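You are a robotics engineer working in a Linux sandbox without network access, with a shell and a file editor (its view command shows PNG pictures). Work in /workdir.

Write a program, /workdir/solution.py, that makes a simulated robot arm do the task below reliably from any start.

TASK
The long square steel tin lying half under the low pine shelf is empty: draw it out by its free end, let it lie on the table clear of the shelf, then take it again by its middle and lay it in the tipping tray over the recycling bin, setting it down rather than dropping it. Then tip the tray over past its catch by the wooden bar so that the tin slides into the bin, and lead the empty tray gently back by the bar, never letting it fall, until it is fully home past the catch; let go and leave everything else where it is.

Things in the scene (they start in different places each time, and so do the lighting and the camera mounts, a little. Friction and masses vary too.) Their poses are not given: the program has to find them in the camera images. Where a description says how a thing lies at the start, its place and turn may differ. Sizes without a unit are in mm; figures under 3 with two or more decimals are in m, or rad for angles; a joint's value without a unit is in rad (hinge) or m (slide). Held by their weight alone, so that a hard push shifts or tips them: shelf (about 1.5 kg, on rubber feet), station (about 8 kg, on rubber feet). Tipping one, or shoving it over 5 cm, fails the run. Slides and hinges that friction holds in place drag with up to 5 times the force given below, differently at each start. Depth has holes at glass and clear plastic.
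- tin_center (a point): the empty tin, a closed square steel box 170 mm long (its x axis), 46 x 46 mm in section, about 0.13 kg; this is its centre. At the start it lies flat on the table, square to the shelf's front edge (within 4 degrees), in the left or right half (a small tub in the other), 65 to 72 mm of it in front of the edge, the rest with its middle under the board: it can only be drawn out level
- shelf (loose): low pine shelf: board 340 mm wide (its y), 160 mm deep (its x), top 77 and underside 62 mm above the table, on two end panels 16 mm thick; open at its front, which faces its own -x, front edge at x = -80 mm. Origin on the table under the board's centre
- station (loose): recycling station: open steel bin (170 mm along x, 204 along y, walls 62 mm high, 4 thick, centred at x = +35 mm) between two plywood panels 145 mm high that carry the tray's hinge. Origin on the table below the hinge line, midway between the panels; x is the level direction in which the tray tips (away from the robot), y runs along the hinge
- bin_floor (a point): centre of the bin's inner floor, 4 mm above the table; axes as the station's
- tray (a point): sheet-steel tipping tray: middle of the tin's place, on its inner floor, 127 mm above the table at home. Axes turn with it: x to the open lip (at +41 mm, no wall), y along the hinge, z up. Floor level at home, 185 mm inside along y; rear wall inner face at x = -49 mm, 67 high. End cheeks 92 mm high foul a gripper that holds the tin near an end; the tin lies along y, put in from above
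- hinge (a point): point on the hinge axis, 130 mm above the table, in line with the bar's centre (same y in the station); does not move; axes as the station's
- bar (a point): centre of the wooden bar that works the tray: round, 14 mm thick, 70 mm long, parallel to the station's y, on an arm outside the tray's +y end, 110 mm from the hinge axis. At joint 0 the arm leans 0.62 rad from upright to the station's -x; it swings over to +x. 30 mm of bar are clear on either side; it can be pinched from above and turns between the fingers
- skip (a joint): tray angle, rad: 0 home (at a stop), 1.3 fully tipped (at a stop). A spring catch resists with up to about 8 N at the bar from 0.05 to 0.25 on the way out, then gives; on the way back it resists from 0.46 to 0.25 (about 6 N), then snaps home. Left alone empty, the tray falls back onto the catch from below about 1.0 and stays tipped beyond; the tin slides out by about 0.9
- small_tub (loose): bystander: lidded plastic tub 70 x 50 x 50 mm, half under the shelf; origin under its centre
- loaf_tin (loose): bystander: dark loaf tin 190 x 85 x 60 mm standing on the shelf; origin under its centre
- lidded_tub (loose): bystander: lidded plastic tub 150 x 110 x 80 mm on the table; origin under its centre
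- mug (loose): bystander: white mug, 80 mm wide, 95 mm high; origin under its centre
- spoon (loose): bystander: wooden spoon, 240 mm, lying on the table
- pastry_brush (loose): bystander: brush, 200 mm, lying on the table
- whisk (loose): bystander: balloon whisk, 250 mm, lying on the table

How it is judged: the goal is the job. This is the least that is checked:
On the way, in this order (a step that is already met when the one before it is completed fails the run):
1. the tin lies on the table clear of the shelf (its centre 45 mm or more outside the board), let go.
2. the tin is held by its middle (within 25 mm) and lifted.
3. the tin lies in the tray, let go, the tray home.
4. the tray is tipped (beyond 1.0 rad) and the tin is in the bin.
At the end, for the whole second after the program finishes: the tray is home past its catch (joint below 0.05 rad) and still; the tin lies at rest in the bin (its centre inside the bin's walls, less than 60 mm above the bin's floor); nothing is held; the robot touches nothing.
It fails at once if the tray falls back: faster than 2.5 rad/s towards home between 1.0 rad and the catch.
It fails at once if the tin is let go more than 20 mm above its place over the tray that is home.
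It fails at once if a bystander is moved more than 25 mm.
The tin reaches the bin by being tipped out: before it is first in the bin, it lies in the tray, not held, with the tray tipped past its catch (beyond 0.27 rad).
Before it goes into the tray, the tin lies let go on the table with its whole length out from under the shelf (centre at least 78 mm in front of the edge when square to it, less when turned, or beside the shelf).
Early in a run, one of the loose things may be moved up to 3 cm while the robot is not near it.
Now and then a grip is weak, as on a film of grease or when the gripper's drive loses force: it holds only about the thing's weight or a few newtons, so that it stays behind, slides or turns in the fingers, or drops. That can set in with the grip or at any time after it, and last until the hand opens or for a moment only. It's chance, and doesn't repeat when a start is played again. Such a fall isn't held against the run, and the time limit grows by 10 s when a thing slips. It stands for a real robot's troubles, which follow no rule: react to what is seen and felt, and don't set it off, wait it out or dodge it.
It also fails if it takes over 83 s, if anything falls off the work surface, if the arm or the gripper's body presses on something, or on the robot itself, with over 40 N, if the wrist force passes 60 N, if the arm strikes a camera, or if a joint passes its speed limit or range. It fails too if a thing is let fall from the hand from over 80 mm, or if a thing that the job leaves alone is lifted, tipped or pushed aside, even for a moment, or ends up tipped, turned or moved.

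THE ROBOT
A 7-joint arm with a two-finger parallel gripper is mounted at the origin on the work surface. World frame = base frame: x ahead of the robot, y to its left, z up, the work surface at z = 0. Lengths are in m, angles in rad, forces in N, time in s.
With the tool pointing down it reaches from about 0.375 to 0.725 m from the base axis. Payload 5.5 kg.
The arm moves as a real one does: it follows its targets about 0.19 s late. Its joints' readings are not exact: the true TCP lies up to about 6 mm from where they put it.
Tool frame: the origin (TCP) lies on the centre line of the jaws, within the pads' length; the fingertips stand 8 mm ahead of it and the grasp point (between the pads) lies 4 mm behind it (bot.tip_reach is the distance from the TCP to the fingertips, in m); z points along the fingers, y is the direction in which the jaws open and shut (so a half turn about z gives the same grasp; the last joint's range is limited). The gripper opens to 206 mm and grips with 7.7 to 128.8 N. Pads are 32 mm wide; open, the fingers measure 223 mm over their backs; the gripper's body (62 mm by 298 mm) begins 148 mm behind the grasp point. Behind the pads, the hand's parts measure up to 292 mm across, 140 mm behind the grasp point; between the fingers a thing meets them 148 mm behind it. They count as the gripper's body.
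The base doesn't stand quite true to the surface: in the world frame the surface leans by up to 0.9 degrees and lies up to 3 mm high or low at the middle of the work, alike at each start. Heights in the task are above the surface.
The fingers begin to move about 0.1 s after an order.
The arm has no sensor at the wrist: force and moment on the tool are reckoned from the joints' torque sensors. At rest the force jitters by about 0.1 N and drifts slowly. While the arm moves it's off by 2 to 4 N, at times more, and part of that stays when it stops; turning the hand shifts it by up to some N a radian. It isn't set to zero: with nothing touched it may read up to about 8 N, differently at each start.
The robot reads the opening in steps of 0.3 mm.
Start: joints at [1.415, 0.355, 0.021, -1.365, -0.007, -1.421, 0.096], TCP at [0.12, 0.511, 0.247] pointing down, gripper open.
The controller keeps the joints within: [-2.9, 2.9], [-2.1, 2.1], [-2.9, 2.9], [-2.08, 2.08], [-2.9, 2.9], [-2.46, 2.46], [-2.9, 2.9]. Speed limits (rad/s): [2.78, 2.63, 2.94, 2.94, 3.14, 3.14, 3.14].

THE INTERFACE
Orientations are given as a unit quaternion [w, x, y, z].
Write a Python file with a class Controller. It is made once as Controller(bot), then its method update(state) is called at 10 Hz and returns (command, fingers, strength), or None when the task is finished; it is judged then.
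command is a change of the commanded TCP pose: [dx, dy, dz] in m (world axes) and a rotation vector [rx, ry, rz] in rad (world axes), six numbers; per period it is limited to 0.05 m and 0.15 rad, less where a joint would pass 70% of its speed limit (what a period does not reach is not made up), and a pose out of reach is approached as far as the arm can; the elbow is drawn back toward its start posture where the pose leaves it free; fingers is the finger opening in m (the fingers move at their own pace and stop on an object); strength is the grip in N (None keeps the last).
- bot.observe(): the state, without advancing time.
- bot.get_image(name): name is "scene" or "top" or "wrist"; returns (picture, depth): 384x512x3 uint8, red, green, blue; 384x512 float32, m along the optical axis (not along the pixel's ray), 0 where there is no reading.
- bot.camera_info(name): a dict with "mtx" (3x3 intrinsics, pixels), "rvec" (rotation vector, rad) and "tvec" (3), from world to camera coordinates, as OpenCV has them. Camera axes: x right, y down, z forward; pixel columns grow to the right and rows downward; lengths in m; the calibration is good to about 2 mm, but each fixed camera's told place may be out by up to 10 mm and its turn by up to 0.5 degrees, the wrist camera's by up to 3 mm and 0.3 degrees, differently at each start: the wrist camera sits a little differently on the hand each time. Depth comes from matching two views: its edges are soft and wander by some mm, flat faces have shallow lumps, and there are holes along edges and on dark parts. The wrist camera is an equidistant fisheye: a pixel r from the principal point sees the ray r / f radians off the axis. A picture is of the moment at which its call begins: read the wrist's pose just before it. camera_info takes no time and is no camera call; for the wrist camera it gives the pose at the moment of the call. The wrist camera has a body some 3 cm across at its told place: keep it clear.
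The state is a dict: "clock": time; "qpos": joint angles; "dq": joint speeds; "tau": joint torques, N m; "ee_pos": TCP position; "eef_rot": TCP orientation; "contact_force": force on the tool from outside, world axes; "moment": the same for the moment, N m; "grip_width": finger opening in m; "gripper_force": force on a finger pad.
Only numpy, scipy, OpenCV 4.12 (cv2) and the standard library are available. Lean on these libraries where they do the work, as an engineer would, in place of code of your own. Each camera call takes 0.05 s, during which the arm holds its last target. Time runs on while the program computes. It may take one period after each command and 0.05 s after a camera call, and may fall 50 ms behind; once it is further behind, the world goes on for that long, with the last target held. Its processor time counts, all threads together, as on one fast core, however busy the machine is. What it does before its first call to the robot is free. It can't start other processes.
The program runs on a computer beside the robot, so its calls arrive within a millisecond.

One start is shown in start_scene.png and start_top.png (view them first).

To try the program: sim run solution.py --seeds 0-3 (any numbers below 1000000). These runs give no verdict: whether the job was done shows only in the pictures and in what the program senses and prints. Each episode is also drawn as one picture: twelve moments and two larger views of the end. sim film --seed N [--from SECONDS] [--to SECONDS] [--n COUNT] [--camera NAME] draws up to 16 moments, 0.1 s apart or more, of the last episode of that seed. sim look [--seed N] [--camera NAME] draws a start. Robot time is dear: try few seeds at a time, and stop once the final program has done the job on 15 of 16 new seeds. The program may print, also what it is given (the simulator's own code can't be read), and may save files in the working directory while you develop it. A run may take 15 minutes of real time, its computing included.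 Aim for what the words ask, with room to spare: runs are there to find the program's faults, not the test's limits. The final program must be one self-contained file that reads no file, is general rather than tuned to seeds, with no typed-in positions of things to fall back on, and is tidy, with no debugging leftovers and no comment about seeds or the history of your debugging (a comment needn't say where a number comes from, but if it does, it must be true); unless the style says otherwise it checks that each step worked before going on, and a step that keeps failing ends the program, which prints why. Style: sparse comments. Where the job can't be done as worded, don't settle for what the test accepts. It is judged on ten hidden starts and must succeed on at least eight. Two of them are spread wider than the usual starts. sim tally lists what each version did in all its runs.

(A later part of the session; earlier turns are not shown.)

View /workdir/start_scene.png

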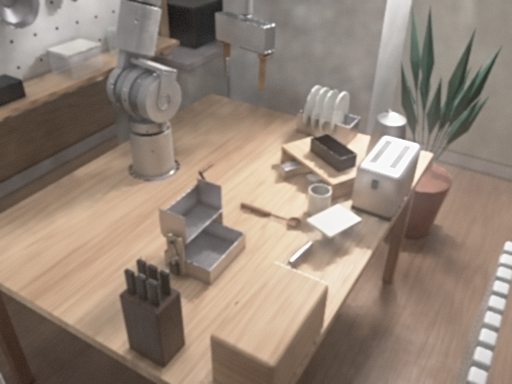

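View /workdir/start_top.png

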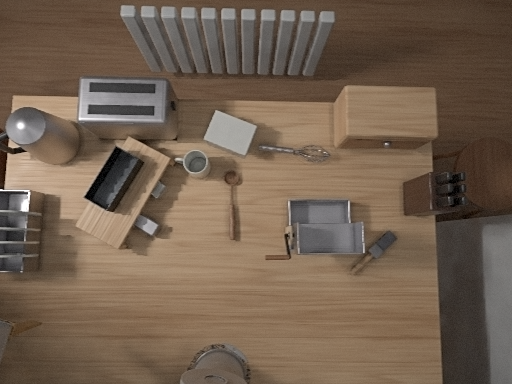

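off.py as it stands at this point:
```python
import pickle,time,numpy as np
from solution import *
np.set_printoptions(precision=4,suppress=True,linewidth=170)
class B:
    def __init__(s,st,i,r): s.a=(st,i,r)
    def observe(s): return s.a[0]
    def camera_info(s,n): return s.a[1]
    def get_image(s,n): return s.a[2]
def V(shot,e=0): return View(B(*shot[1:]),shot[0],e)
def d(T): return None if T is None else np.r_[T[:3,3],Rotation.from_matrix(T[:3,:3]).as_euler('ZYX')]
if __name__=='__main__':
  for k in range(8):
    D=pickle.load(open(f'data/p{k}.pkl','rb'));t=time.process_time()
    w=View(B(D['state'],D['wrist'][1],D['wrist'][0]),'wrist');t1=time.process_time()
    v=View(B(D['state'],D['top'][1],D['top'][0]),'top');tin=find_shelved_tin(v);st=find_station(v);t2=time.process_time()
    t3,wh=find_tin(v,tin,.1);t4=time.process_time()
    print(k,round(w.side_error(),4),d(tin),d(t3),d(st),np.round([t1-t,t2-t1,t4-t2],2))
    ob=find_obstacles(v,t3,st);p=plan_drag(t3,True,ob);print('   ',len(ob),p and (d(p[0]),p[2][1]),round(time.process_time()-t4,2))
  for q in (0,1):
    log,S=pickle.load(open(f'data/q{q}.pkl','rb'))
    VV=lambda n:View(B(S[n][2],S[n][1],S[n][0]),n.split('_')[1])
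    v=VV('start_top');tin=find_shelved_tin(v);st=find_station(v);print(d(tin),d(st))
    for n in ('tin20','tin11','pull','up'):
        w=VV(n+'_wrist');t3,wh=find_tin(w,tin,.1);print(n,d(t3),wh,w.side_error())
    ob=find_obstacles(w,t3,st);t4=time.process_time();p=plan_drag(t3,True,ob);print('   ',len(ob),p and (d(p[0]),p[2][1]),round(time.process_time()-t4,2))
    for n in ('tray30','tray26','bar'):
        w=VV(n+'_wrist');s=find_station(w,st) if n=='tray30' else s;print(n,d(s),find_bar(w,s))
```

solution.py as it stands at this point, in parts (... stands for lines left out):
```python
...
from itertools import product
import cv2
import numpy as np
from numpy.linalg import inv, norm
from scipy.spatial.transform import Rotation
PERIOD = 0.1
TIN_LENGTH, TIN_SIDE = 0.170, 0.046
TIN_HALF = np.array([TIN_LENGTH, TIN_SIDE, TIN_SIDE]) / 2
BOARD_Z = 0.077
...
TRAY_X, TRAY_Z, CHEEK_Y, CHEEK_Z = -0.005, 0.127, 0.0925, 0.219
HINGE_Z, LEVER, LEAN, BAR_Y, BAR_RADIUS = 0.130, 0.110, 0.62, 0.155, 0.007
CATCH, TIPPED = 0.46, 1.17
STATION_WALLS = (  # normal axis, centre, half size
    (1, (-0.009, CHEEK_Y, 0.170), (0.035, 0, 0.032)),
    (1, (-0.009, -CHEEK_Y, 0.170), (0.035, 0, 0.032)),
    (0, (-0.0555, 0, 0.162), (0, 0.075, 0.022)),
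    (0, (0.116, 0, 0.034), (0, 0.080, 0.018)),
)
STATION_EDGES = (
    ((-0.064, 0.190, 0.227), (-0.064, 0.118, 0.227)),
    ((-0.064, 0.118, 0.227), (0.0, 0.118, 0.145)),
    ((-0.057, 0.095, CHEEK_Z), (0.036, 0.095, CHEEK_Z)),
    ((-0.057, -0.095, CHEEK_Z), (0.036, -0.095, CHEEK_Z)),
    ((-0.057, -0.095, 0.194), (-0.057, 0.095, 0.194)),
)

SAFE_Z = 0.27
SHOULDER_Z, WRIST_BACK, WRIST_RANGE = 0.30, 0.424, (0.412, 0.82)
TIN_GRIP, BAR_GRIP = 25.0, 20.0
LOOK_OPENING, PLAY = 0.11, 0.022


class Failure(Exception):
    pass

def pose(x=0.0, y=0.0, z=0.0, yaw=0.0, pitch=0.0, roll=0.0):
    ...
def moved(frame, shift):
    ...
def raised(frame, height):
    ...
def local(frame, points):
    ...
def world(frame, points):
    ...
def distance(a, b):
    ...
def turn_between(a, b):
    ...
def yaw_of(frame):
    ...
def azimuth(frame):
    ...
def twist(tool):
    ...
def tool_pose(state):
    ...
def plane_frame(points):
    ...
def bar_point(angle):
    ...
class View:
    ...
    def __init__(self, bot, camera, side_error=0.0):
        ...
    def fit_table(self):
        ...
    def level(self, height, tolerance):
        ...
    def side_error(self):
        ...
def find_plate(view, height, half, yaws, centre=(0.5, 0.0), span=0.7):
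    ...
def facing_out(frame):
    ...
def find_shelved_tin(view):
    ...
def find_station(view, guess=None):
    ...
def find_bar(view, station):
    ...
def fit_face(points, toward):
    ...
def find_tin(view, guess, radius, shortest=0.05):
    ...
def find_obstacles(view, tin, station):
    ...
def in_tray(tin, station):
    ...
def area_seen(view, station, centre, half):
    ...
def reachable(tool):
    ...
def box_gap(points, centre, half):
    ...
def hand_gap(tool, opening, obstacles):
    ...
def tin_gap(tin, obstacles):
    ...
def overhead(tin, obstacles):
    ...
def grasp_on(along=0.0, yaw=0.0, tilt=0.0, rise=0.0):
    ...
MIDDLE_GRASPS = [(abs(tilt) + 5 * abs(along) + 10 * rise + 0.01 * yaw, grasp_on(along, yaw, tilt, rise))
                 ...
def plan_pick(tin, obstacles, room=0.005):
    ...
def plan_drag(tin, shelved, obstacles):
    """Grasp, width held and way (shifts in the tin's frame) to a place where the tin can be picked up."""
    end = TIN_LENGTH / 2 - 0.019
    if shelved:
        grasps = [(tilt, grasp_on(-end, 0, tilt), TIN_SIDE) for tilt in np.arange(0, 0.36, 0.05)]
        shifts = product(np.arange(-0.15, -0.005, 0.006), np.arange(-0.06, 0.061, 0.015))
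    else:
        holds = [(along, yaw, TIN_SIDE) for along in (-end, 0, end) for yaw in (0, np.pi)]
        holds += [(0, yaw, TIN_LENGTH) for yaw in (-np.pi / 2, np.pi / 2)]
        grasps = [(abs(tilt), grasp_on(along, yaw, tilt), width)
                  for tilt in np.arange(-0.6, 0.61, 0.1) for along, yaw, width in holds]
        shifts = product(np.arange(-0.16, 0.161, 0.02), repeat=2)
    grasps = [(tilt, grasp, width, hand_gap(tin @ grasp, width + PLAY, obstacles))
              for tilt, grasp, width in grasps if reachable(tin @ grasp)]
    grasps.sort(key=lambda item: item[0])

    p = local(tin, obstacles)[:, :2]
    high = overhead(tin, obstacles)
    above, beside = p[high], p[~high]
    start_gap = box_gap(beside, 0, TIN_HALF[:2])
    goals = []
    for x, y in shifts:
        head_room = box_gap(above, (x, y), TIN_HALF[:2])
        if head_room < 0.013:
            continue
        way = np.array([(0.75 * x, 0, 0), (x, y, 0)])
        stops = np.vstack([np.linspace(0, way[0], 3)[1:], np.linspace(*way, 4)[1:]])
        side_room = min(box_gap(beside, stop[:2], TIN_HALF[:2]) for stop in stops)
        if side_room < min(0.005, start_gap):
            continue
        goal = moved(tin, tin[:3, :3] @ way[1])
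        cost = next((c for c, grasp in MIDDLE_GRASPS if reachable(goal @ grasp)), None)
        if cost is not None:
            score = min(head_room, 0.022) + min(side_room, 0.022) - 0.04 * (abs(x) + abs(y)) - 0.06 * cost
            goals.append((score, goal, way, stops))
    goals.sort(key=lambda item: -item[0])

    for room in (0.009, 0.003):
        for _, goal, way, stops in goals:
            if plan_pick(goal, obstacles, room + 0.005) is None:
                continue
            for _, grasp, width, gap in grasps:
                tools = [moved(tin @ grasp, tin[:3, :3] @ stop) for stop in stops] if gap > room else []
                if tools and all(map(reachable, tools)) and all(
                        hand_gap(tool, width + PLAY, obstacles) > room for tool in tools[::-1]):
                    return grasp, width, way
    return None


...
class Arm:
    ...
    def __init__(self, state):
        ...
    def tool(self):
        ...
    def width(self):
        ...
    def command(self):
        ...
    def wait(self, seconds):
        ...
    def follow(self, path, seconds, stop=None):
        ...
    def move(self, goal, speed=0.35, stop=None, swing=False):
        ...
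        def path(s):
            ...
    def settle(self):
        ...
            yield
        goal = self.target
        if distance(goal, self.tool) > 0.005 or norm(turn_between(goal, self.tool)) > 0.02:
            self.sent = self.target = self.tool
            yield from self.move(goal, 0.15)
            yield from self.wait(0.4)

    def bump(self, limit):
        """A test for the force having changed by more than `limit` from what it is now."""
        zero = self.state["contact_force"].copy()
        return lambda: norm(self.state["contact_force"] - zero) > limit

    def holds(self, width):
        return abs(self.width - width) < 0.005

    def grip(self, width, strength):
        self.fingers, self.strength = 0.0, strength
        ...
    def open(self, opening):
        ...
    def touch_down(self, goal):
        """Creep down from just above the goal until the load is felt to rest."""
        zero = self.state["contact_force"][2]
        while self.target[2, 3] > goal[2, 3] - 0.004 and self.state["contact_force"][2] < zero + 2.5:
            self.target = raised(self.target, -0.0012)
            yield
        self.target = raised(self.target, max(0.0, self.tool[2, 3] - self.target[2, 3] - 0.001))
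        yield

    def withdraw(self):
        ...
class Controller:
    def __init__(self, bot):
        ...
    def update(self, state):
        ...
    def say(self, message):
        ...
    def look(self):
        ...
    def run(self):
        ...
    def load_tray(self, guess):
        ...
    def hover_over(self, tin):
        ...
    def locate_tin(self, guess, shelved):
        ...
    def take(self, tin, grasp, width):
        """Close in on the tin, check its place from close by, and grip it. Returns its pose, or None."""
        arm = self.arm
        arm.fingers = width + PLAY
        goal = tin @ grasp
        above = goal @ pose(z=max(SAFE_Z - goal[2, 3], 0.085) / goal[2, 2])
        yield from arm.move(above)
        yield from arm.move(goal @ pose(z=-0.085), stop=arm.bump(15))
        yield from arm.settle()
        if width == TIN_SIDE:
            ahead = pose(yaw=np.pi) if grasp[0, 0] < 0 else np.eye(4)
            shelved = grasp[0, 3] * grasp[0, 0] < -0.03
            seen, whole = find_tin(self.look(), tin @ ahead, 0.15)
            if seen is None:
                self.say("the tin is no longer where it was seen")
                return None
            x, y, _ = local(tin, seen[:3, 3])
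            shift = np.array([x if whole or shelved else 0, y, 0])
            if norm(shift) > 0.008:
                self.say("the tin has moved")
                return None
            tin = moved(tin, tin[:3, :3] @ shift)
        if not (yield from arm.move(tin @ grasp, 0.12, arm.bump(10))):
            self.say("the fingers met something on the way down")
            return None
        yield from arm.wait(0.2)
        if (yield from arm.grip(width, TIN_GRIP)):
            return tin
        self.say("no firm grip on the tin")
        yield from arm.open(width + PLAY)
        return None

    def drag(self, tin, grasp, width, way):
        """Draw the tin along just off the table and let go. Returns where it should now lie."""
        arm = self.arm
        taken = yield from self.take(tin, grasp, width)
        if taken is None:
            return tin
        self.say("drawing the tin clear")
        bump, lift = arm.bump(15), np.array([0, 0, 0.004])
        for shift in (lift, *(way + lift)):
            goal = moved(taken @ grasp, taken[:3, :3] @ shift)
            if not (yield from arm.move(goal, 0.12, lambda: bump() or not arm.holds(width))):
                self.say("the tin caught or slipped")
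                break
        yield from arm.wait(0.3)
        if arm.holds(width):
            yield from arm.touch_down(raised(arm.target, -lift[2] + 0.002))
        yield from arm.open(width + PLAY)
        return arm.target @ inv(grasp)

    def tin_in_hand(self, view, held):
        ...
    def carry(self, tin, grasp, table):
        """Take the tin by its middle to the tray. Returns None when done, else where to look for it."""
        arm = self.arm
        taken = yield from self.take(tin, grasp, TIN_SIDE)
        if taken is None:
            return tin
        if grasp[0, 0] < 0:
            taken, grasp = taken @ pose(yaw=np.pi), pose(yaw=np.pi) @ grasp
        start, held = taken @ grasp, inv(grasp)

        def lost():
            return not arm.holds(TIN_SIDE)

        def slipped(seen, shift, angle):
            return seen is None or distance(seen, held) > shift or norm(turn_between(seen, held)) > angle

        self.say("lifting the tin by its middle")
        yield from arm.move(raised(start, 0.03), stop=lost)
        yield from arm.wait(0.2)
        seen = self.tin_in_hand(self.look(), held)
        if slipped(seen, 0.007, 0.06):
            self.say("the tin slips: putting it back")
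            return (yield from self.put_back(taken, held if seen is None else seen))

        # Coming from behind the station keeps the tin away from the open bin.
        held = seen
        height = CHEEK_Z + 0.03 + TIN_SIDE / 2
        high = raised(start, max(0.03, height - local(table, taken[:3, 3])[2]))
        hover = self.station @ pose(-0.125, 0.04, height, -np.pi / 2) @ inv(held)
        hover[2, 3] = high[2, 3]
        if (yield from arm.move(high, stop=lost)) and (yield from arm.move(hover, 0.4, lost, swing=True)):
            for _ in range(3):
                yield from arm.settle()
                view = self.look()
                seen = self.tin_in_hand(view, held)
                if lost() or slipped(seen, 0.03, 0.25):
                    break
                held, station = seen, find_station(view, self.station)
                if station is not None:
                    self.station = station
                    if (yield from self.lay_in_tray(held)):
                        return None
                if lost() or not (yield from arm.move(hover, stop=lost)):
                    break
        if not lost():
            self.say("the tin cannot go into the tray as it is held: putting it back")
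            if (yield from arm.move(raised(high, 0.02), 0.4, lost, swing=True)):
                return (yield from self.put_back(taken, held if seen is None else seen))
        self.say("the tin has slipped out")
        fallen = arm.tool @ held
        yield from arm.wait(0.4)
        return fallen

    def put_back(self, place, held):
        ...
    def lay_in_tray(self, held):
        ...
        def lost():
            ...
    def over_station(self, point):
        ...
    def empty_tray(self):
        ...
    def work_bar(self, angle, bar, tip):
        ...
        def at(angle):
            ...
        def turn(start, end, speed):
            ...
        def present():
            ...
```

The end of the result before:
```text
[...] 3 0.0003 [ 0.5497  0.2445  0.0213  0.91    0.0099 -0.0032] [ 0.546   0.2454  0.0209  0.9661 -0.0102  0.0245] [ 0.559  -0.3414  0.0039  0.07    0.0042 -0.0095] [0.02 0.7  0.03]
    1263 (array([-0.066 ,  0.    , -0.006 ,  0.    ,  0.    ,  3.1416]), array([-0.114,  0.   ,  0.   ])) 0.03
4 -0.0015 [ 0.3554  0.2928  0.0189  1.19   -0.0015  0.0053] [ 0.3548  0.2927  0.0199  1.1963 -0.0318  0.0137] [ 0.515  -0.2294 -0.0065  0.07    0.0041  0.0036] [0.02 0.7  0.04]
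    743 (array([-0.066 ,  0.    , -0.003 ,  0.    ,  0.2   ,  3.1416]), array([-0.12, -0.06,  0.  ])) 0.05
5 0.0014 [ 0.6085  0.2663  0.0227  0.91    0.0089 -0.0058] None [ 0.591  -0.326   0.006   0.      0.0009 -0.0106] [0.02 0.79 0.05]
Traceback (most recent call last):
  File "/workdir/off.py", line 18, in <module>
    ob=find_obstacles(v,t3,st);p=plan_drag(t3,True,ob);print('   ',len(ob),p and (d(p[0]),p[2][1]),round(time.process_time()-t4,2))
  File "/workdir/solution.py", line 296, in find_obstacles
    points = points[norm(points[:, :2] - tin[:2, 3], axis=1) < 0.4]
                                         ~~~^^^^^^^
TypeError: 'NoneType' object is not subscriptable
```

```bash
cd /workdir; sed -i 's/ob=find_obstacles(v,t3,st);p=plan_drag(t3,True,ob)/ob=find_obstacles(v,tin,st);p=plan_drag(tin,True,ob)/' off.py; OMP_NUM_THREADS=1 OPENBLAS_NUM_THREADS=1 python3 off.py | tail -24
```

```text
5 0.0014 [ 0.6085  0.2663  0.0227  0.91    0.0089 -0.0058] None [ 0.591  -0.326   0.006   0.      0.0009 -0.0106] [0.03 0.79 0.05]
    1564 (array([-0.066 ,  0.    , -0.006 ,  0.    ,  0.    ,  3.1416]), array([-0.12,  0.  ,  0.  ])) 0.05
6 0.0013 [ 0.4681  0.2266  0.0182  0.98    0.0045 -0.0001] [ 0.4738  0.2261  0.0174  0.9117 -0.0055 -0.0596] [ 0.451  -0.4134 -0.0023  0.07    0.0027 -0.0037] [0.02 0.81 0.04]
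    916 (array([-0.066 ,  0.    , -0.0052,  0.    ,  0.05  ,  3.1416]), array([-0.114,  0.   ,  0.   ])) 0.03
7 -0.0001 [ 0.5929  0.2669  0.0179  0.98    0.002  -0.0061] None [ 0.527  -0.15   -0.0033  0.     -0.004  -0.0051] [0.02 0.82 0.04]
    1578 (array([-0.066 ,  0.    , -0.0023,  0.    ,  0.25  ,  3.1416]), array([-0.108,  0.015,  0.   ])) 0.17
[0.4777 0.2879 0.014  0.91   0.006  0.0016] [ 0.5429 -0.2472 -0.0074 -0.1316  0.0044 -0.0044]
tin20 [ 0.4886  0.2905  0.02    0.9568 -0.0005 -0.0091] False 0.00042161191777396675
tin11 [ 0.488   0.2913  0.0199  0.9393 -0.0009 -0.0084] False 0.00048142707684545316
pull [ 0.4865  0.2905  0.0201  0.929  -0.0002 -0.0083] False 0.0006548856691371268
up [ 0.4912  0.2877  0.0207  0.8873 -0.0005 -0.0099] False 0.0004892004636380502
    3004 (array([-0.066 ,  0.    , -0.0052,  0.    ,  0.05  ,  3.1416]), array([-0.132,  0.   ,  0.   ])) 0.04
tray30 [ 0.5702 -0.2645 -0.0008 -0.1706 -0.0045 -0.013 ] (np.float64(-0.008631062121123745), array([-0.065 ,  0.155 ,  0.2194]))
tray26 [ 0.5702 -0.2645 -0.0008 -0.1706 -0.0045 -0.013 ] (np.float64(-0.0030392272784717234), array([-0.0644,  0.155 ,  0.2196]))
bar [ 0.5702 -0.2645 -0.0008 -0.1706 -0.0045 -0.013 ] (np.float64(0.019209016699542336), array([-0.0625,  0.155 ,  0.2213]))
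[ 0.4687  0.2261  0.0182  0.98    0.0045 -0.0002] [ 0.451  -0.4134 -0.0023  0.07    0.0026 -0.0036]
tin20 [ 0.4771  0.2284  0.02    0.9901 -0.0006 -0.0108] False 0.0013245727875075344
tin11 [ 0.4765  0.2289  0.0201  0.981  -0.0009 -0.01  ] False 0.0013386670878776652
pull [ 0.4747  0.2299  0.0204  1.003   0.0002 -0.01  ] False 0.0
up [ 0.4786  0.2272  0.02    0.9716  0.0004 -0.0116] False 0.0012598440032579247
    2682 (array([-0.066 ,  0.    , -0.0052,  0.    ,  0.05  ,  3.1416]), array([-0.126,  0.   ,  0.   ])) 0.04
tray30 [ 0.4299 -0.393  -0.0008  0.0671  0.0007 -0.013 ] (np.float64(-0.014101815213465652), array([-0.0658,  0.155 ,  0.2194]))
tray26 [ 0.4299 -0.393  -0.0008  0.0671  0.0007 -0.013 ] (np.float64(-0.006588940086175943), array([-0.0651,  0.155 ,  0.22  ]))
bar [ 0.4299 -0.393  -0.0008  0.0671  0.0007 -0.013 ] (np.float64(0.005979408569882327), array([-0.0645,  0.155 ,  0.2215]))
```

```bash
cd /workdir; cat > v4.py <<'E'
from off import *
for q in (0,1):
    log,S=pickle.load(open(f'data/q{q}.pkl','rb'))
    for n in S:
        if n.endswith('_top'): print(n,S[n][2]['clock'],d(find_station(View(B(S[n][2],S[n][1],S[n][0]),'top'))))
E
python3 v4.py; cat solution.py dev.py > test.py; sim run test.py --seeds 4-4
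```

```text
start_top 0.0 [ 0.5429 -0.2472 -0.0074 -0.1316  0.0044 -0.0044]
tin11_top 4.4917 [ 0.5629 -0.2592 -0.0073 -0.1316  0.004  -0.0042]
pull_top 5.8417 [ 0.5628 -0.2598 -0.0073 -0.2016  0.0037 -0.0046]
tray30_top 10.7417 None
start_top 0.0 [ 0.451  -0.4134 -0.0023  0.07    0.0026 -0.0036]
tin11_top 4.6917 [ 0.427  -0.4014 -0.0023  0.07    0.0026 -0.0035]
pull_top 6.0417 [ 0.427  -0.4014 -0.0022  0.07    0.0025 -0.0038]
tray30_top 11.3417 [ 0.4269 -0.4007 -0.0022  0.14    0.003  -0.0035]
seed 4: ran (58.51 s, 0.81 s of it while the program computed)
  peaks (forces smoothed over 0.04 s; joint_speed as a share of its limit): {'wrist_N': 49.97, 'joint_speed': 0.26}
  printed:
      7.4 s  drawing the tin clear
      7.8 s  the tin caught or slipped
     14.2 s  drawing the tin clear
     15.3 s  the tin caught or slipped
     21.9 s  drawing the tin clear
     22.2 s  the tin caught or slipped
     28.6 s  drawing the tin clear
     29.1 s  the tin caught or slipped
     35.4 s  drawing the tin clear
     35.8 s  the tin caught or slipped
     42.1 s  drawing the tin clear
     42.5 s  the tin caught or slipped
     48.9 s  drawing the tin clear
     49.2 s  the tin caught or slipped
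     55.6 s  drawing the tin clear
     56.0 s  the tin caught or slipped
    Stopped: the tin could not be brought into the tray in eight grasps.
    /workdir/data/r1544524_4661.pkl
seed 4 drawn, picture: /workdir/pics/film_11_4.png
1 run
```

```bash
cd /workdir; cat > lg.py <<'E'
from off import *
import sys,glob,os
f=sys.argv[3] if len(sys.argv)>3 else max(glob.glob('data/r*.pkl'),key=os.path.getmtime)
log,shots,station=pickle.load(open(f,'rb'))
np.set_printoptions(precision=1,suppress=True,linewidth=190,formatter={'float':'{:6.1f}'.format})
for st,T,fi in log:
    if float(sys.argv[1])<=st['clock']<=float(sys.argv[2]):
        print(f"{st['clock']:5.2f}",T[:3,3]*1000,(st['ee_pos']-T[:3,3])*1000,'F',st['contact_force'],f"w {fi*1000:4.0f} {st['grip_width']*1000:5.1f} g {st['gripper_force']:5.1f} dq {abs(st['dq']).max():.3f}")
E
python3 lg.py 2.5 17
```

View /workdir/pics/film_11_4.png

```text
 2.58 [ 372.2  154.6  270.0] [  -2.8   15.7    1.4] F [  -2.8   -0.2   -0.8] w  110 110.1 g   0.0 dq 0.269
 2.67 [ 372.2  154.6  270.0] [  -0.9    4.6    1.2] F [  -3.6   -0.8   -0.3] w  110 110.1 g   0.0 dq 0.151
 2.77 [ 372.2  154.6  270.0] [  -0.0    0.2    1.0] F [  -4.5    1.5   -0.3] w  110 110.1 g   0.0 dq 0.070
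 2.88 [ 372.2  154.6  270.0] [   0.2   -1.0    0.9] F [  -3.4    1.2    0.1] w  110 110.1 g   0.0 dq 0.061
 2.98 [ 372.2  154.6  270.0] [  -0.2    0.6    0.6] F [  -3.1    1.5   -0.2] w  110 110.1 g   0.0 dq 0.093
 3.08 [ 372.2  154.6  270.0] [  -0.7    2.1    0.3] F [  -3.6    0.7   -0.1] w  110 110.1 g   0.0 dq 0.076
 3.17 [ 372.2  154.6  270.0] [  -1.0    2.5    0.1] F [  -4.1    1.1   -0.1] w  110 110.1 g   0.0 dq 0.061
 3.27 [ 372.2  154.6  270.0] [  -0.6    1.6    0.3] F [  -3.3    0.6    0.2] w  110 110.1 g   0.0 dq 0.061
 3.38 [ 375.5  158.2  270.0] [  -3.5   -2.6    0.3] F [  -2.9    0.8    0.5] w   68 110.1 g   0.0 dq 0.061
 3.52 [ 384.1  167.8  270.0] [ -11.9  -12.4    0.4] F [  -2.8    0.5    0.5] w   68 110.1 g   0.0 dq 0.046
 3.62 [ 396.2  181.3  270.0] [ -23.7  -25.1    0.3] F [  -2.9   -0.0    0.2] w   68  94.3 g   0.0 dq 0.075
 3.73 [ 410.2  196.9  270.0] [ -33.0  -35.7    0.9] F [  -5.0   -1.3    0.1] w   68  73.1 g   0.0 dq 0.215
 3.83 [ 424.1  212.4  270.0] [ -34.8  -39.9    1.9] F [  -4.1    0.3    0.9] w   68  68.6 g   0.0 dq 0.386
 3.92 [ 436.3  225.9  270.0] [ -33.4  -39.5    2.1] F [  -2.8    0.9   -1.1] w   68  67.9 g   0.0 dq 0.436
 4.03 [ 444.9  235.5  270.0] [ -28.6  -34.0    1.7] F [  -3.2    0.9   -1.0] w   68  67.9 g   0.0 dq 0.453
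 4.12 [ 448.2  239.1  270.0] [ -19.2  -22.6    1.3] F [  -1.6    0.6    0.6] w   68  67.9 g   0.0 dq 0.434
 4.22 [ 448.2  239.1  265.2] [  -8.4   -9.6    5.8] F [  -1.0    1.0   -0.3] w   68  67.9 g   0.0 dq 0.342
 4.33 [ 448.3  239.0  252.3] [  -1.5   -1.7   18.3] F [  -1.5    0.4   -0.2] w   68  67.9 g   0.0 dq 0.158
 4.42 [ 448.5  238.9  233.2] [  -0.0    0.4   35.4] F [  -1.8    1.3   -0.0] w   68  67.9 g   0.0 dq 0.041
 4.53 [ 448.6  238.8  210.0] [   0.5    0.8   53.0] F [  -2.7    0.2    1.0] w   68  67.9 g   0.0 dq 0.317
 4.62 [ 448.8  238.6  184.7] [   1.3    1.0   64.5] F [  -2.8    0.8    0.4] w   68  67.9 g   0.0 dq 0.431
 4.72 [ 449.0  238.5  159.5] [   0.8   -0.0   70.0] F [  -3.1    1.1    0.7] w   68  67.9 g   0.0 dq 0.543
 4.83 [ 449.2  238.4  136.3] [   1.0   -0.9   70.1] F [  -2.7    0.9    0.3] w   68  67.9 g   0.0 dq 0.607
 4.92 [ 449.4  238.3  117.2] [   1.1   -1.6   64.6] F [  -2.0    2.3   -0.1] w   68  67.9 g   0.0 dq 0.617
 5.03 [ 449.5  238.2  104.2] [   0.5   -1.6   53.2] F [  -2.7    2.2   -2.0] w   68  67.9 g   0.0 dq 0.575
 5.12 [ 449.5  238.2   99.4] [  -0.2   -2.0   36.1] F [  -3.5    1.5   -2.7] w   68  67.9 g   0.0 dq 0.485
 5.22 [ 449.5  238.2   99.4] [  -0.8   -2.8   18.6] F [  -2.0    0.7   -1.4] w   68  67.9 g   0.0 dq 0.345
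 5.33 [ 449.5  238.2   99.4] [  -1.1   -3.3    7.6] F [  -3.0    0.1   -1.4] w   68  67.9 g   0.0 dq 0.193
 5.42 [ 449.5  238.2   99.4] [  -0.5   -1.8    3.0] F [  -3.2    1.5   -0.7] w   68  67.9 g   0.0 dq 0.080
 5.53 [ 449.5  238.2   99.4] [   1.0   -0.0    2.4] F [  -2.8    0.9   -0.2] w   68  67.9 g   0.0 dq 0.033
 5.62 [ 449.5  238.2   97.4] [   1.4    0.7    3.9] F [  -2.9    1.4   -0.5] w   68  67.9 g   0.0 dq 0.020
 5.78 [ 449.5  238.2   92.0] [   0.5    0.7    8.4] F [  -3.3    1.4   -0.8] w   68  67.9 g   0.0 dq 0.016
 5.88 [ 449.4  238.2   83.9] [   0.6    0.9   15.6] F [  -3.0    1.2    0.0] w   68  67.9 g   0.0 dq 0.055
 5.97 [ 449.4  238.2   73.9] [   1.0    1.3   22.7] F [  -2.9    0.9    0.5] w   68  67.9 g   0.0 dq 0.119
 6.08 [ 449.3  238.2   62.7] [   0.9    1.2   27.6] F [  -2.4    0.6   -1.0] w   68  67.9 g   0.0 dq 0.179
 6.17 [ 449.3  238.2   51.1] [   0.5    0.5   30.3] F [  -2.5    0.8   -1.2] w   68  67.9 g   0.0 dq 0.226
 6.28 [ 449.2  238.2   40.0] [   0.4   -0.1   31.1] F [  -2.7   -0.0    0.5] w   68  67.9 g   0.0 dq 0.258
 6.38 [ 449.2  238.2   29.9] [   0.2   -0.2   30.0] F [  -3.5   -1.2    0.8] w   68  67.9 g   0.0 dq 0.272
 6.47 [ 449.1  238.2   21.8] [   0.0   -0.1   26.8] F [  -3.3    0.6   -0.9] w   68  67.9 g   0.0 dq 0.265
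 6.58 [ 449.1  238.2   16.4] [  -0.1   -0.0   21.7] F [  -3.5    1.2   -0.1] w   68  67.9 g   0.0 dq 0.241
 6.67 [ 449.1  238.2   14.4] [  -0.2   -0.0   14.4] F [  -1.9   -0.0   -1.1] w   68  67.9 g   0.0 dq 0.198
 6.78 [ 449.1  238.2   14.4] [  -0.3   -0.0    7.2] F [  -1.8    0.3   -0.8] w   68  67.9 g   0.0 dq 0.140
 6.88 [ 449.1  238.2   14.4] [  -0.4   -0.0    2.8] F [  -1.7    0.0   -1.2] w   68  67.9 g   0.0 dq 0.074
 6.97 [ 449.1  238.2   14.4] [  -0.0    0.2    1.2] F [  -1.6   -0.5   -0.9] w    0  67.9 g   0.0 dq 0.028
 7.08 [ 449.1  238.2   14.4] [   0.4    0.7    1.0] F [  -1.8   -0.2   -0.1] w    0  67.9 g   0.0 dq 0.011
 7.17 [ 449.1  238.2   14.4] [   0.5    0.9    0.9] F [  -1.5   -0.3   -0.3] w    0  52.1 g   0.0 dq 0.005
 7.28 [ 449.1  238.2   14.4] [   0.4    0.9    0.8] F [  -3.1   -0.5   14.0] w    0  46.0 g  25.0 dq 0.004
 7.38 [ 449.1  238.2   16.4] [   0.4    0.9   -1.2] F [  -5.4   -1.8   22.4] w    0  46.0 g  25.0 dq 0.003
 7.47 [ 449.1  238.2   18.4] [   0.5    0.9   -3.2] F [  -5.6   -2.4   27.2] w    0  46.0 g  25.0 dq 0.003
 7.58 [ 448.1  236.9   18.4] [   1.5    2.2   -3.2] F [  -7.8   -3.2   33.9] w    0  46.0 g  25.0 dq 0.002
 7.67 [ 445.3  233.2   18.4] [   4.3    5.9   -3.2] F [  -6.2   -3.0   28.4] w    0  46.0 g  25.0 dq 0.005
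 7.78 [ 449.4  239.1   15.3] [   0.0    0.0    0.0] F [  -1.0    0.4   -2.1] w    0  46.0 g  25.0 dq 0.022
 7.88 [ 449.4  239.1   15.3] [  -2.1   -1.7    0.2] F [  -0.7    0.7   -1.9] w    0  46.0 g  25.0 dq 0.065
 7.97 [ 449.4  239.1   15.3] [  -3.2   -2.7    0.2] F [  -0.9    1.1   -0.9] w    0  46.0 g  25.0 dq 0.012
 8.07 [ 449.4  239.1   14.1] [  -3.5   -1.9    1.3] F [  -1.3    1.3   -1.0] w    0  46.0 g  25.0 dq 0.019
 8.18 [ 449.4  239.1   12.9] [  -2.6   -0.5    2.9] F [  -1.2    1.6   -2.6] w    0  46.0 g  25.0 dq 0.025
 8.28 [ 449.4  239.1   11.7] [  -1.3    0.4    4.6] F [  -1.0    2.5   -1.7] w    0  46.0 g  25.0 dq 0.015
 8.38 [ 449.4  239.1   10.5] [  -0.7    0.3    5.2] F [  -1.4    2.1   -2.0] w    0  46.0 g  25.0 dq 0.037
 8.47 [ 449.4  239.1   13.9] [   0.2    0.4    1.0] F [  -8.3    1.3   45.5] w    0  46.0 g  25.0 dq 0.011
 8.57 [ 449.4  239.1   13.9] [   0.6    0.4    0.7] F [  -9.5    0.4   45.7] w   68  46.0 g  25.0 dq 0.010
 8.68 [ 449.4  239.1   13.9] [   0.6    0.4    0.7] F [  -9.1    0.7   40.5] w   68  46.0 g  25.0 dq 0.002
 8.78 [ 449.4  239.1   13.9] [   0.5    0.8    0.6] F [  -1.6    2.0   -1.0] w   68  61.1 g   0.0 dq 0.009
 8.88 [ 449.4  239.1   18.9] [   0.4    1.0   -4.6] F [  -2.1    1.1   -1.4] w   68  67.2 g   0.0 dq 0.003
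 8.97 [ 449.2  239.2   32.8] [   0.8    0.7  -18.5] F [  -2.2    0.7   -1.4] w   68  67.9 g   0.0 dq 0.007
 9.07 [ 449.0  239.2   53.9] [   0.6    0.1  -39.2] F [  -1.2    1.0   -2.7] w   68  67.9 g   0.0 dq 0.109
 9.18 [ 448.8  239.3   80.3] [  -2.1   -1.8  -59.5] F [  -3.9    1.2   -2.7] w   68  67.9 g   0.0 dq 0.316
 9.28 [ 448.6  239.4  110.2] [  -1.5   -1.6  -73.7] F [  -3.5   -0.2   -3.1] w   68  67.9 g   0.0 dq 0.441
 9.38 [ 448.3  239.5  141.9] [  -0.1   -1.0  -83.1] F [  -3.1    0.4   -2.0] w   68  67.9 g   0.0 dq 0.584
 9.47 [ 448.0  239.6  173.6] [   0.7   -1.0  -88.0] F [  -2.1    0.0   -0.2] w   68  67.9 g   0.0 dq 0.689
 9.57 [ 447.8  239.7  203.6] [   1.2   -0.4  -88.1] F [  -2.4   -1.0   -1.6] w   68  67.9 g   0.0 dq 0.755
 9.68 [ 447.5  239.8  230.0] [   1.5    0.6  -83.2] F [  -1.9    1.2   -1.0] w   68  67.9 g   0.0 dq 0.775
 9.78 [ 447.3  239.8  251.0] [   2.0    1.2  -73.1] F [  -2.8    1.4   -0.9] w   68  67.9 g   0.0 dq 0.753
 9.88 [ 447.2  239.9  265.0] [   2.4    1.6  -58.1] F [  -3.6   -0.2    0.9] w   68  67.9 g   0.0 dq 0.683
 9.97 [ 447.2  239.9  270.0] [   2.7    1.9  -38.0] F [  -1.1    0.8    0.2] w   68  67.9 g   0.0 dq 0.565
10.07 [ 445.6  236.8  270.0] [   4.6    5.3  -18.6] F [  -3.1    1.9    0.5] w  110  67.9 g   0.0 dq 0.398
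10.18 [ 442.6  231.0  270.0] [   7.7   11.2   -6.6] F [  -3.0    1.3    1.5] w  110  67.9 g   0.0 dq 0.215
10.28 [ 440.9  227.9  270.0] [   7.5   12.2   -2.2] F [  -4.6    1.4   -0.5] w  110  83.7 g   0.0 dq 0.090
10.38 [ 440.9  227.9  270.0] [   5.9    8.1   -0.2] F [  -4.0    0.8   -0.2] w  110 105.0 g   0.0 dq 0.073
10.47 [ 440.9  227.9  270.0] [   3.7    3.2    0.5] F [  -3.8    0.1    1.3] w  110 109.4 g   0.0 dq 0.078
10.57 [ 440.9  227.9  270.0] [   1.2    0.8    0.4] F [  -3.8    1.1   -0.1] w  110 109.8 g   0.0 dq 0.035
10.68 [ 443.2  230.8  270.0] [  -1.6   -2.6    0.4] F [  -3.5    1.4   -0.1] w   68 110.1 g   0.0 dq 0.011
10.82 [ 447.3  236.0  270.0] [  -5.7   -8.2    0.4] F [  -3.7    1.3   -0.2] w   68 110.1 g   0.0 dq 0.003
10.93 [ 449.5  238.9  270.0] [  -8.1  -10.9    0.4] F [  -3.8    1.1   -0.6] w   68  94.3 g   0.0 dq 0.022
11.03 [ 449.5  238.9  265.2] [  -7.4   -7.5    5.8] F [  -4.4    0.4   -0.2] w   68  73.1 g   0.0 dq 0.096
11.12 [ 449.6  238.8  252.2] [  -3.1   -3.0   19.5] F [  -3.8    1.6    0.4] w   68  68.6 g   0.0 dq 0.102
11.22 [ 449.8  238.7  233.0] [  -1.4   -1.5   36.5] F [  -4.9    0.8    0.9] w   68  67.9 g   0.0 dq 0.071
11.32 [ 450.0  238.6  209.8] [   2.0    1.1   53.3] F [  -2.8    1.2    1.6] w   68  67.9 g   0.0 dq 0.333
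11.43 [ 450.2  238.5  184.5] [   1.6    3.0   64.0] F [  -3.4    1.9    1.4] w   68  67.9 g   0.0 dq 0.431
11.53 [ 450.4  238.4  159.1] [   0.5    2.9   69.3] F [  -4.1    0.7   -0.7] w   68  67.9 g   0.0 dq 0.547
11.62 [ 450.6  238.2  135.9] [   0.7    1.8   69.6] F [  -2.3    1.1   -0.8] w   68  67.9 g   0.0 dq 0.608
11.72 [ 450.7  238.2  116.7] [   0.9    0.8   64.2] F [  -0.9    0.3   -0.1] w   68  67.9 g   0.0 dq 0.619
11.82 [ 450.8  238.1  103.7] [   0.2    0.6   52.7] F [  -2.7    0.7   -0.6] w   68  67.9 g   0.0 dq 0.578
11.93 [ 450.9  238.1   98.9] [  -0.4    0.2   35.4] F [  -2.7    0.2   -1.5] w   68  67.9 g   0.0 dq 0.488
12.03 [ 450.9  238.1   98.9] [  -1.0   -0.3   17.8] F [  -2.1    1.2   -1.7] w   68  67.9 g   0.0 dq 0.349
12.12 [ 450.9  238.1   98.9] [  -1.5   -0.6    6.6] F [  -2.6    1.1   -2.4] w   68  67.9 g   0.0 dq 0.197
12.22 [ 450.9  238.1   98.9] [  -0.7   -0.1    2.3] F [  -2.5    2.0   -2.0] w   68  67.9 g   0.0 dq 0.079
12.32 [ 450.9  238.1   98.9] [   0.9    0.6    2.0] F [  -2.0    1.5   -0.5] w   68  67.9 g   0.0 dq 0.032
12.43 [ 450.9  238.1   97.0] [   1.4    1.0    3.9] F [  -2.2    2.1   -0.3] w   68  67.9 g   0.0 dq 0.013
12.57 [ 450.9  238.1   91.5] [   0.7    0.9    8.8] F [  -2.6    2.0   -0.3] w   68  67.9 g   0.0 dq 0.014
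12.68 [ 450.9  238.1   83.4] [   0.7    0.9   15.8] F [  -2.5    2.1    0.3] w   68  67.9 g   0.0 dq 0.054
12.78 [ 450.9  238.1   73.4] [   1.0    1.0   22.5] F [  -2.3    0.7    1.0] w   68  67.9 g   0.0 dq 0.117
12.88 [ 450.9  238.1   62.2] [   0.8    0.9   27.4] F [  -3.3    1.5   -0.4] w   68  67.9 g   0.0 dq 0.178
12.97 [ 451.0  238.1   50.7] [   0.3    0.5   30.2] F [  -3.3    0.7    0.4] w   68  67.9 g   0.0 dq 0.227
13.07 [ 451.0  238.1   39.5] [  -0.1    0.3   31.0] F [  -3.2    1.8    0.0] w   68  67.9 g   0.0 dq 0.258
13.18 [ 451.0  238.2   29.4] [  -0.3    0.2   29.9] F [  -3.0    1.6    0.5] w   68  67.9 g   0.0 dq 0.270
13.28 [ 451.0  238.2   21.3] [  -0.3    0.1   26.8] F [  -2.5    1.4    0.4] w   68  67.9 g   0.0 dq 0.263
13.38 [ 451.0  238.2   15.9] [  -0.4    0.1   21.6] F [  -2.6    1.6    0.6] w   68  67.9 g   0.0 dq 0.240
13.47 [ 451.0  238.2   13.9] [  -0.4    0.1   14.3] F [  -2.8    1.2   -1.3] w   68  67.9 g   0.0 dq 0.198
13.57 [ 451.0  238.2   13.9] [  -0.4    0.0    7.2] F [  -2.6    1.2   -1.2] w   68  67.9 g   0.0 dq 0.136
13.68 [ 451.0  238.2   13.9] [  -0.4    0.0    2.8] F [  -3.0    2.2   -0.8] w   68  67.9 g   0.0 dq 0.072
13.78 [ 451.0  238.2   13.9] [  -0.1    0.2    1.2] F [  -2.8    1.7   -1.1] w    0  67.9 g   0.0 dq 0.027
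13.88 [ 451.0  238.2   13.9] [   0.4    0.6    1.1] F [  -2.5    1.8   -0.7] w    0  67.9 g   0.0 dq 0.010
13.97 [ 451.0  238.2   13.9] [   0.6    0.7    1.1] F [  -2.3    1.6   -1.0] w    0  52.1 g   0.0 dq 0.005
14.07 [ 451.0  238.2   13.9] [   0.6    0.7    1.1] F [  -3.6    2.3   10.8] w    0  46.0 g  25.0 dq 0.005
14.18 [ 451.0  238.2   15.9] [   0.6    0.7   -0.9] F [  -3.2    2.7   12.4] w    0  46.0 g  25.0 dq 0.005
14.28 [ 451.0  238.2   17.9] [   0.6    0.7   -2.9] F [  -1.4    2.8    4.7] w    0  46.0 g  25.0 dq 0.005
14.38 [ 449.9  236.7   17.9] [   1.6    2.1   -2.9] F [  -2.0    2.2    0.7] w    0  46.0 g  25.0 dq 0.005
14.47 [ 446.9  232.5   17.9] [   4.6    6.2   -2.8] F [  -1.8    2.3   -1.5] w    0  46.0 g  25.0 dq 0.009
14.57 [ 442.4  226.2   17.9] [   8.3   11.6   -2.7] F [  -2.5    1.7   -0.2] w    0  46.0 g  25.0 dq 0.025
14.68 [ 436.6  218.3   17.9] [  12.8   17.8   -1.7] F [  -1.3    2.8   -1.4] w    0  46.0 g  25.0 dq 0.090
14.78 [ 430.2  209.4   17.9] [  13.6   21.4   -0.8] F [  -2.5    0.5   -1.5] w    0  46.0 g  25.0 dq 0.197
14.88 [ 423.3  199.9   17.9] [  15.0   24.7   -0.3] F [  -2.5    1.3   -1.7] w    0  46.0 g  25.0 dq 0.246
14.97 [ 416.4  190.4   17.9] [  16.1   27.0    0.1] F [  -1.5    0.1   -2.3] w    0  46.0 g  25.0 dq 0.261
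15.07 [ 410.0  181.5   17.9] [  16.8   27.0    0.4] F [  -2.8   -0.4   -1.5] w    0  46.0 g  25.0 dq 0.271
15.18 [ 404.2  173.6   17.9] [  16.6   25.0    0.5] F [  -2.9    1.0   -2.1] w    0  46.0 g  25.0 dq 0.271
15.28 [ 414.6  188.8   18.4] [   0.0    0.0    0.0] F [  -2.3    0.3   -3.2] w    0  46.0 g  25.0 dq 0.258
15.38 [ 414.6  188.8   18.4] [  -6.0   -8.5   -0.0] F [  -4.2   -1.1   -0.3] w    0  46.0 g  25.0 dq 0.158
15.47 [ 414.6  188.8   18.4] [  -5.9   -9.4    0.5] F [  -4.8    0.0   -2.1] w    0  46.0 g  25.0 dq 0.108
15.57 [ 414.6  188.8   17.2] [   2.2   -4.8    3.7] F [  -1.9    0.8   -1.1] w    0  46.0 g  25.0 dq 0.158
15.68 [ 414.6  188.8   16.0] [   5.3   -2.0    5.1] F [  -2.1    0.8   -0.4] w    0  46.0 g  25.0 dq 0.045
15.78 [ 414.6  188.8   14.8] [   3.7   -1.0    4.8] F [  -3.5    0.8   -0.6] w    0  46.0 g  25.0 dq 0.031
15.88 [ 414.6  188.8   13.6] [   2.4   -0.1    4.7] F [  -3.5    0.3   -0.2] w    0  46.0 g  25.0 dq 0.024
15.97 [ 414.6  188.8   12.4] [   1.4    0.2    4.8] F [  -3.3    1.0   -1.1] w    0  46.0 g  25.0 dq 0.024
16.07 [ 414.6  188.8   11.2] [  -0.2    0.0    4.5] F [  -3.8    0.4   -0.6] w    0  46.0 g  25.0 dq 0.036
16.18 [ 414.6  188.8   13.8] [  -0.3    0.2    1.0] F [  -9.9   -3.4   47.4] w    0  46.0 g  25.0 dq 0.006
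16.27 [ 414.6  188.8   13.8] [  -0.2    0.3    0.6] F [ -11.5   -4.2   45.8] w   68  46.0 g  25.0 dq 0.009
16.38 [ 414.6  188.8   13.8] [  -0.2    0.4    0.5] F [  -5.7   -6.2   39.9] w   68  46.0 g  25.0 dq 0.007
16.48 [ 414.6  188.8   13.8] [  -0.7    1.3    0.2] F [  -4.7    0.4   -0.1] w   68  61.1 g   0.0 dq 0.009
16.57 [ 414.6  188.8   18.8] [  -0.8    1.6   -4.8] F [  -3.5    0.8   -0.0] w   68  67.2 g   0.0 dq 0.009
16.68 [ 414.5  188.9   32.7] [  -0.9    1.9  -18.8] F [  -3.5    0.7    0.0] w   68  67.9 g   0.0 dq 0.005
16.77 [ 414.3  189.0   53.8] [  -0.9    1.6  -39.6] F [  -1.7    1.5   -0.9] w   68  67.9 g   0.0 dq 0.065
16.88 [ 414.1  189.1   80.2] [  -5.2   -1.4  -60.7] F [  -5.1   -1.1   -3.7] w   68  67.9 g   0.0 dq 0.354
16.98 [ 413.9  189.3  110.1] [  -5.6   -1.0  -75.4] F [  -4.7    0.5   -1.9] w   68  67.9 g   0.0 dq 0.476
```

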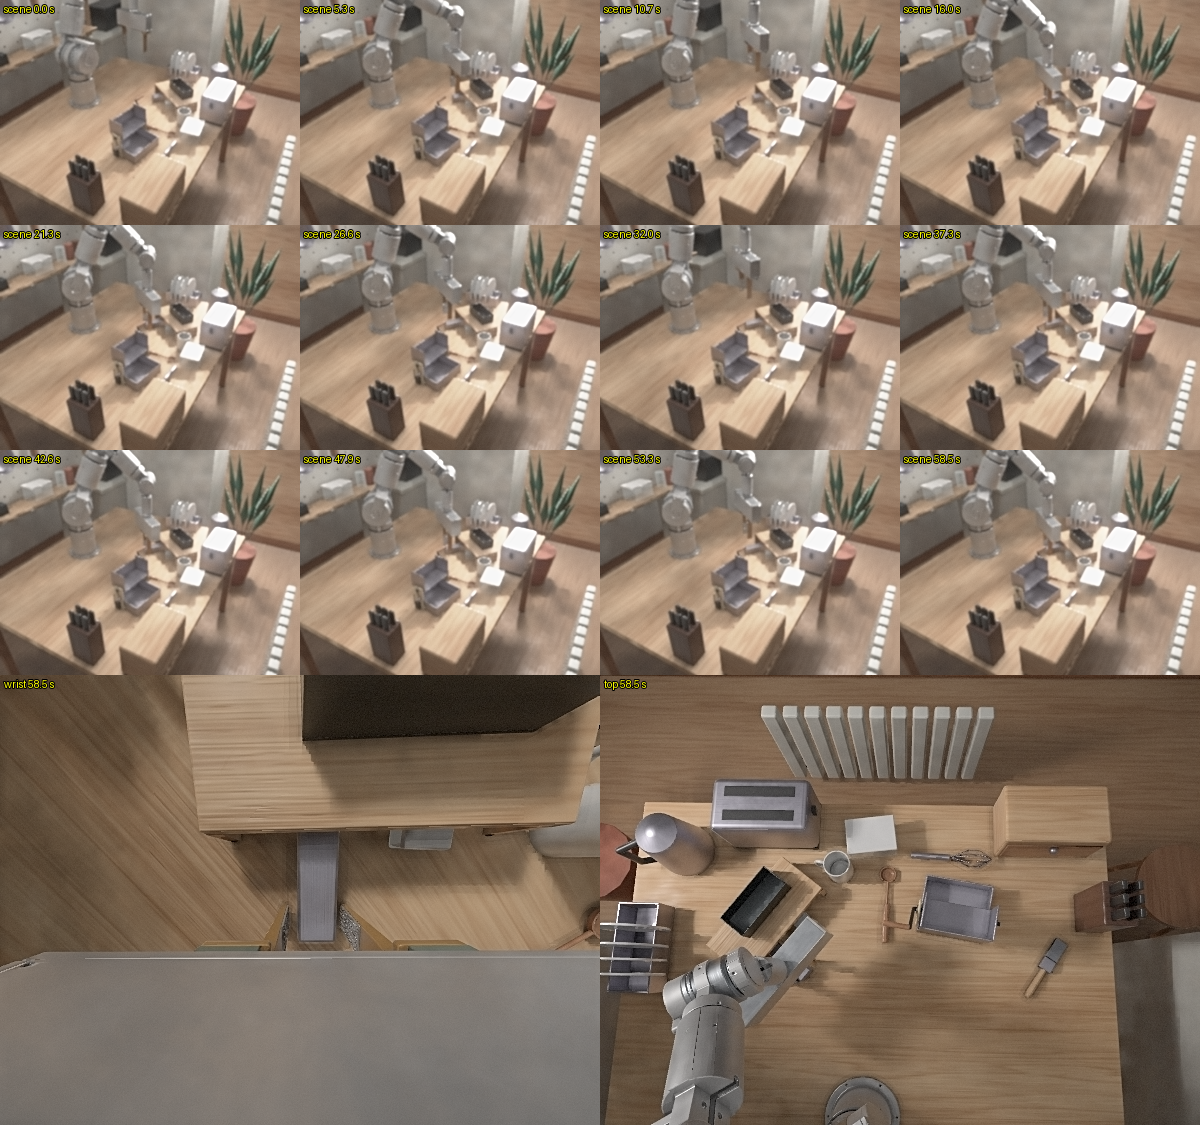

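```bash
cd /workdir; python3 - <<'E'
s=open('solution.py').read()
def rep(a,b,n=1):
    global s
    assert s.count(a)==n,(a,s.count(a)); s=s.replace(a,b)
rep("TIN_GRIP, BAR_GRIP = 25.0, 20.0","TIN_GRIP, BAR_GRIP, SOFT_GRIP = 16.0, 12.0, 8.0")
rep('''    def bump(self, limit):
        """A test for the force having changed by more than `limit` from what it is now."""
        zero = self.state["contact_force"].copy()
        return lambda: norm(self.state["contact_force"] - zero) > limit
''','''    def bump(self, limit, axes=(1, 1, 1)):
        """A test for the force having changed by more than `limit` from what it is now."""
        zero = self.state["contact_force"].copy()
        return lambda: norm((self.state["contact_force"] - zero) * axes) > limit
''')
rep('''        """Creep down from just above the goal until the load is felt to rest."""
        zero = self.state["contact_force"][2]
        while self.target[2, 3] > goal[2, 3] - 0.004 and self.state["contact_force"][2] < zero + 2.5:
            self.target = raised(self.target, -0.0012)
            yield
        self.target = raised(self.target, max(0.0, self.tool[2, 3] - self.target[2, 3] - 0.001))
        yield
''','''        """Creep down until the load is felt to rest. The arm is stiff, so a soft grip limits the push."""
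        self.strength = SOFT_GRIP
        touched = self.bump(3.5, (0, 0, 1))
        for _ in range(20):
            if touched() or self.tool[2, 3] < goal[2, 3] - 0.003:
                break
            self.target = raised(self.target, -0.001)
            yield
        self.target = raised(self.target, self.tool[2, 3] - self.target[2, 3] + 0.0003)
        yield
''')
rep('''        yield from arm.wait(0.2)
        if (yield from arm.grip(width, TIN_GRIP)):
''','''        yield from arm.wait(0.1)
        # Easing upward as the jaws close keeps the tin from being pressed onto the table.
        arm.target = raised(arm.target, 0.003)
        if (yield from arm.grip(width, TIN_GRIP)):
''')
rep('''        bump, lift = arm.bump(15), np.array([0, 0, 0.004])
        for shift in (lift, *(way + lift)):
            goal = moved(taken @ grasp, taken[:3, :3] @ shift)
''','''        bump, lift = arm.bump(10, (1, 1, 0)), np.array([0, 0, 0.005])
        yield from arm.move(raised(taken @ grasp, lift[2]))
        for shift in (way if way[1, 1] else way[1:]) + lift:
            goal = moved(taken @ grasp, taken[:3, :3] @ shift)
''')
rep("raised(arm.target, -lift[2] + 0.002)","raised(arm.target, -lift[2])")
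rep("np.arange(-0.06, 0.061, 0.015))","0.015 * np.arange(-4, 5))")
rep("np.arange(-0.16, 0.161, 0.02), repeat=2","0.02 * np.arange(-8, 9), repeat=2")
open('solution.py','w').write(s)
E
cat solution.py dev.py > test.py; sim run test.py --seeds 4-4
```

```text
seed 4: ran (41.61 s, 0.76 s of it while the program computed)
  peaks (forces smoothed over 0.04 s; joint_speed as a share of its limit): {'wrist_N': 31.19, 'joint_speed': 0.28}
  printed:
      7.5 s  drawing the tin clear
     16.9 s  lifting the tin by its middle
     27.8 s  the tin is laid in the tray
     31.3 s  tipping the tray
     34.7 s  leading the tray home
     40.3 s  the tin is in the bin and the tray is home
    /workdir/data/r1554312_6004.pkl
seed 4 drawn, picture: /workdir/pics/film_12_4.png
1 run
```

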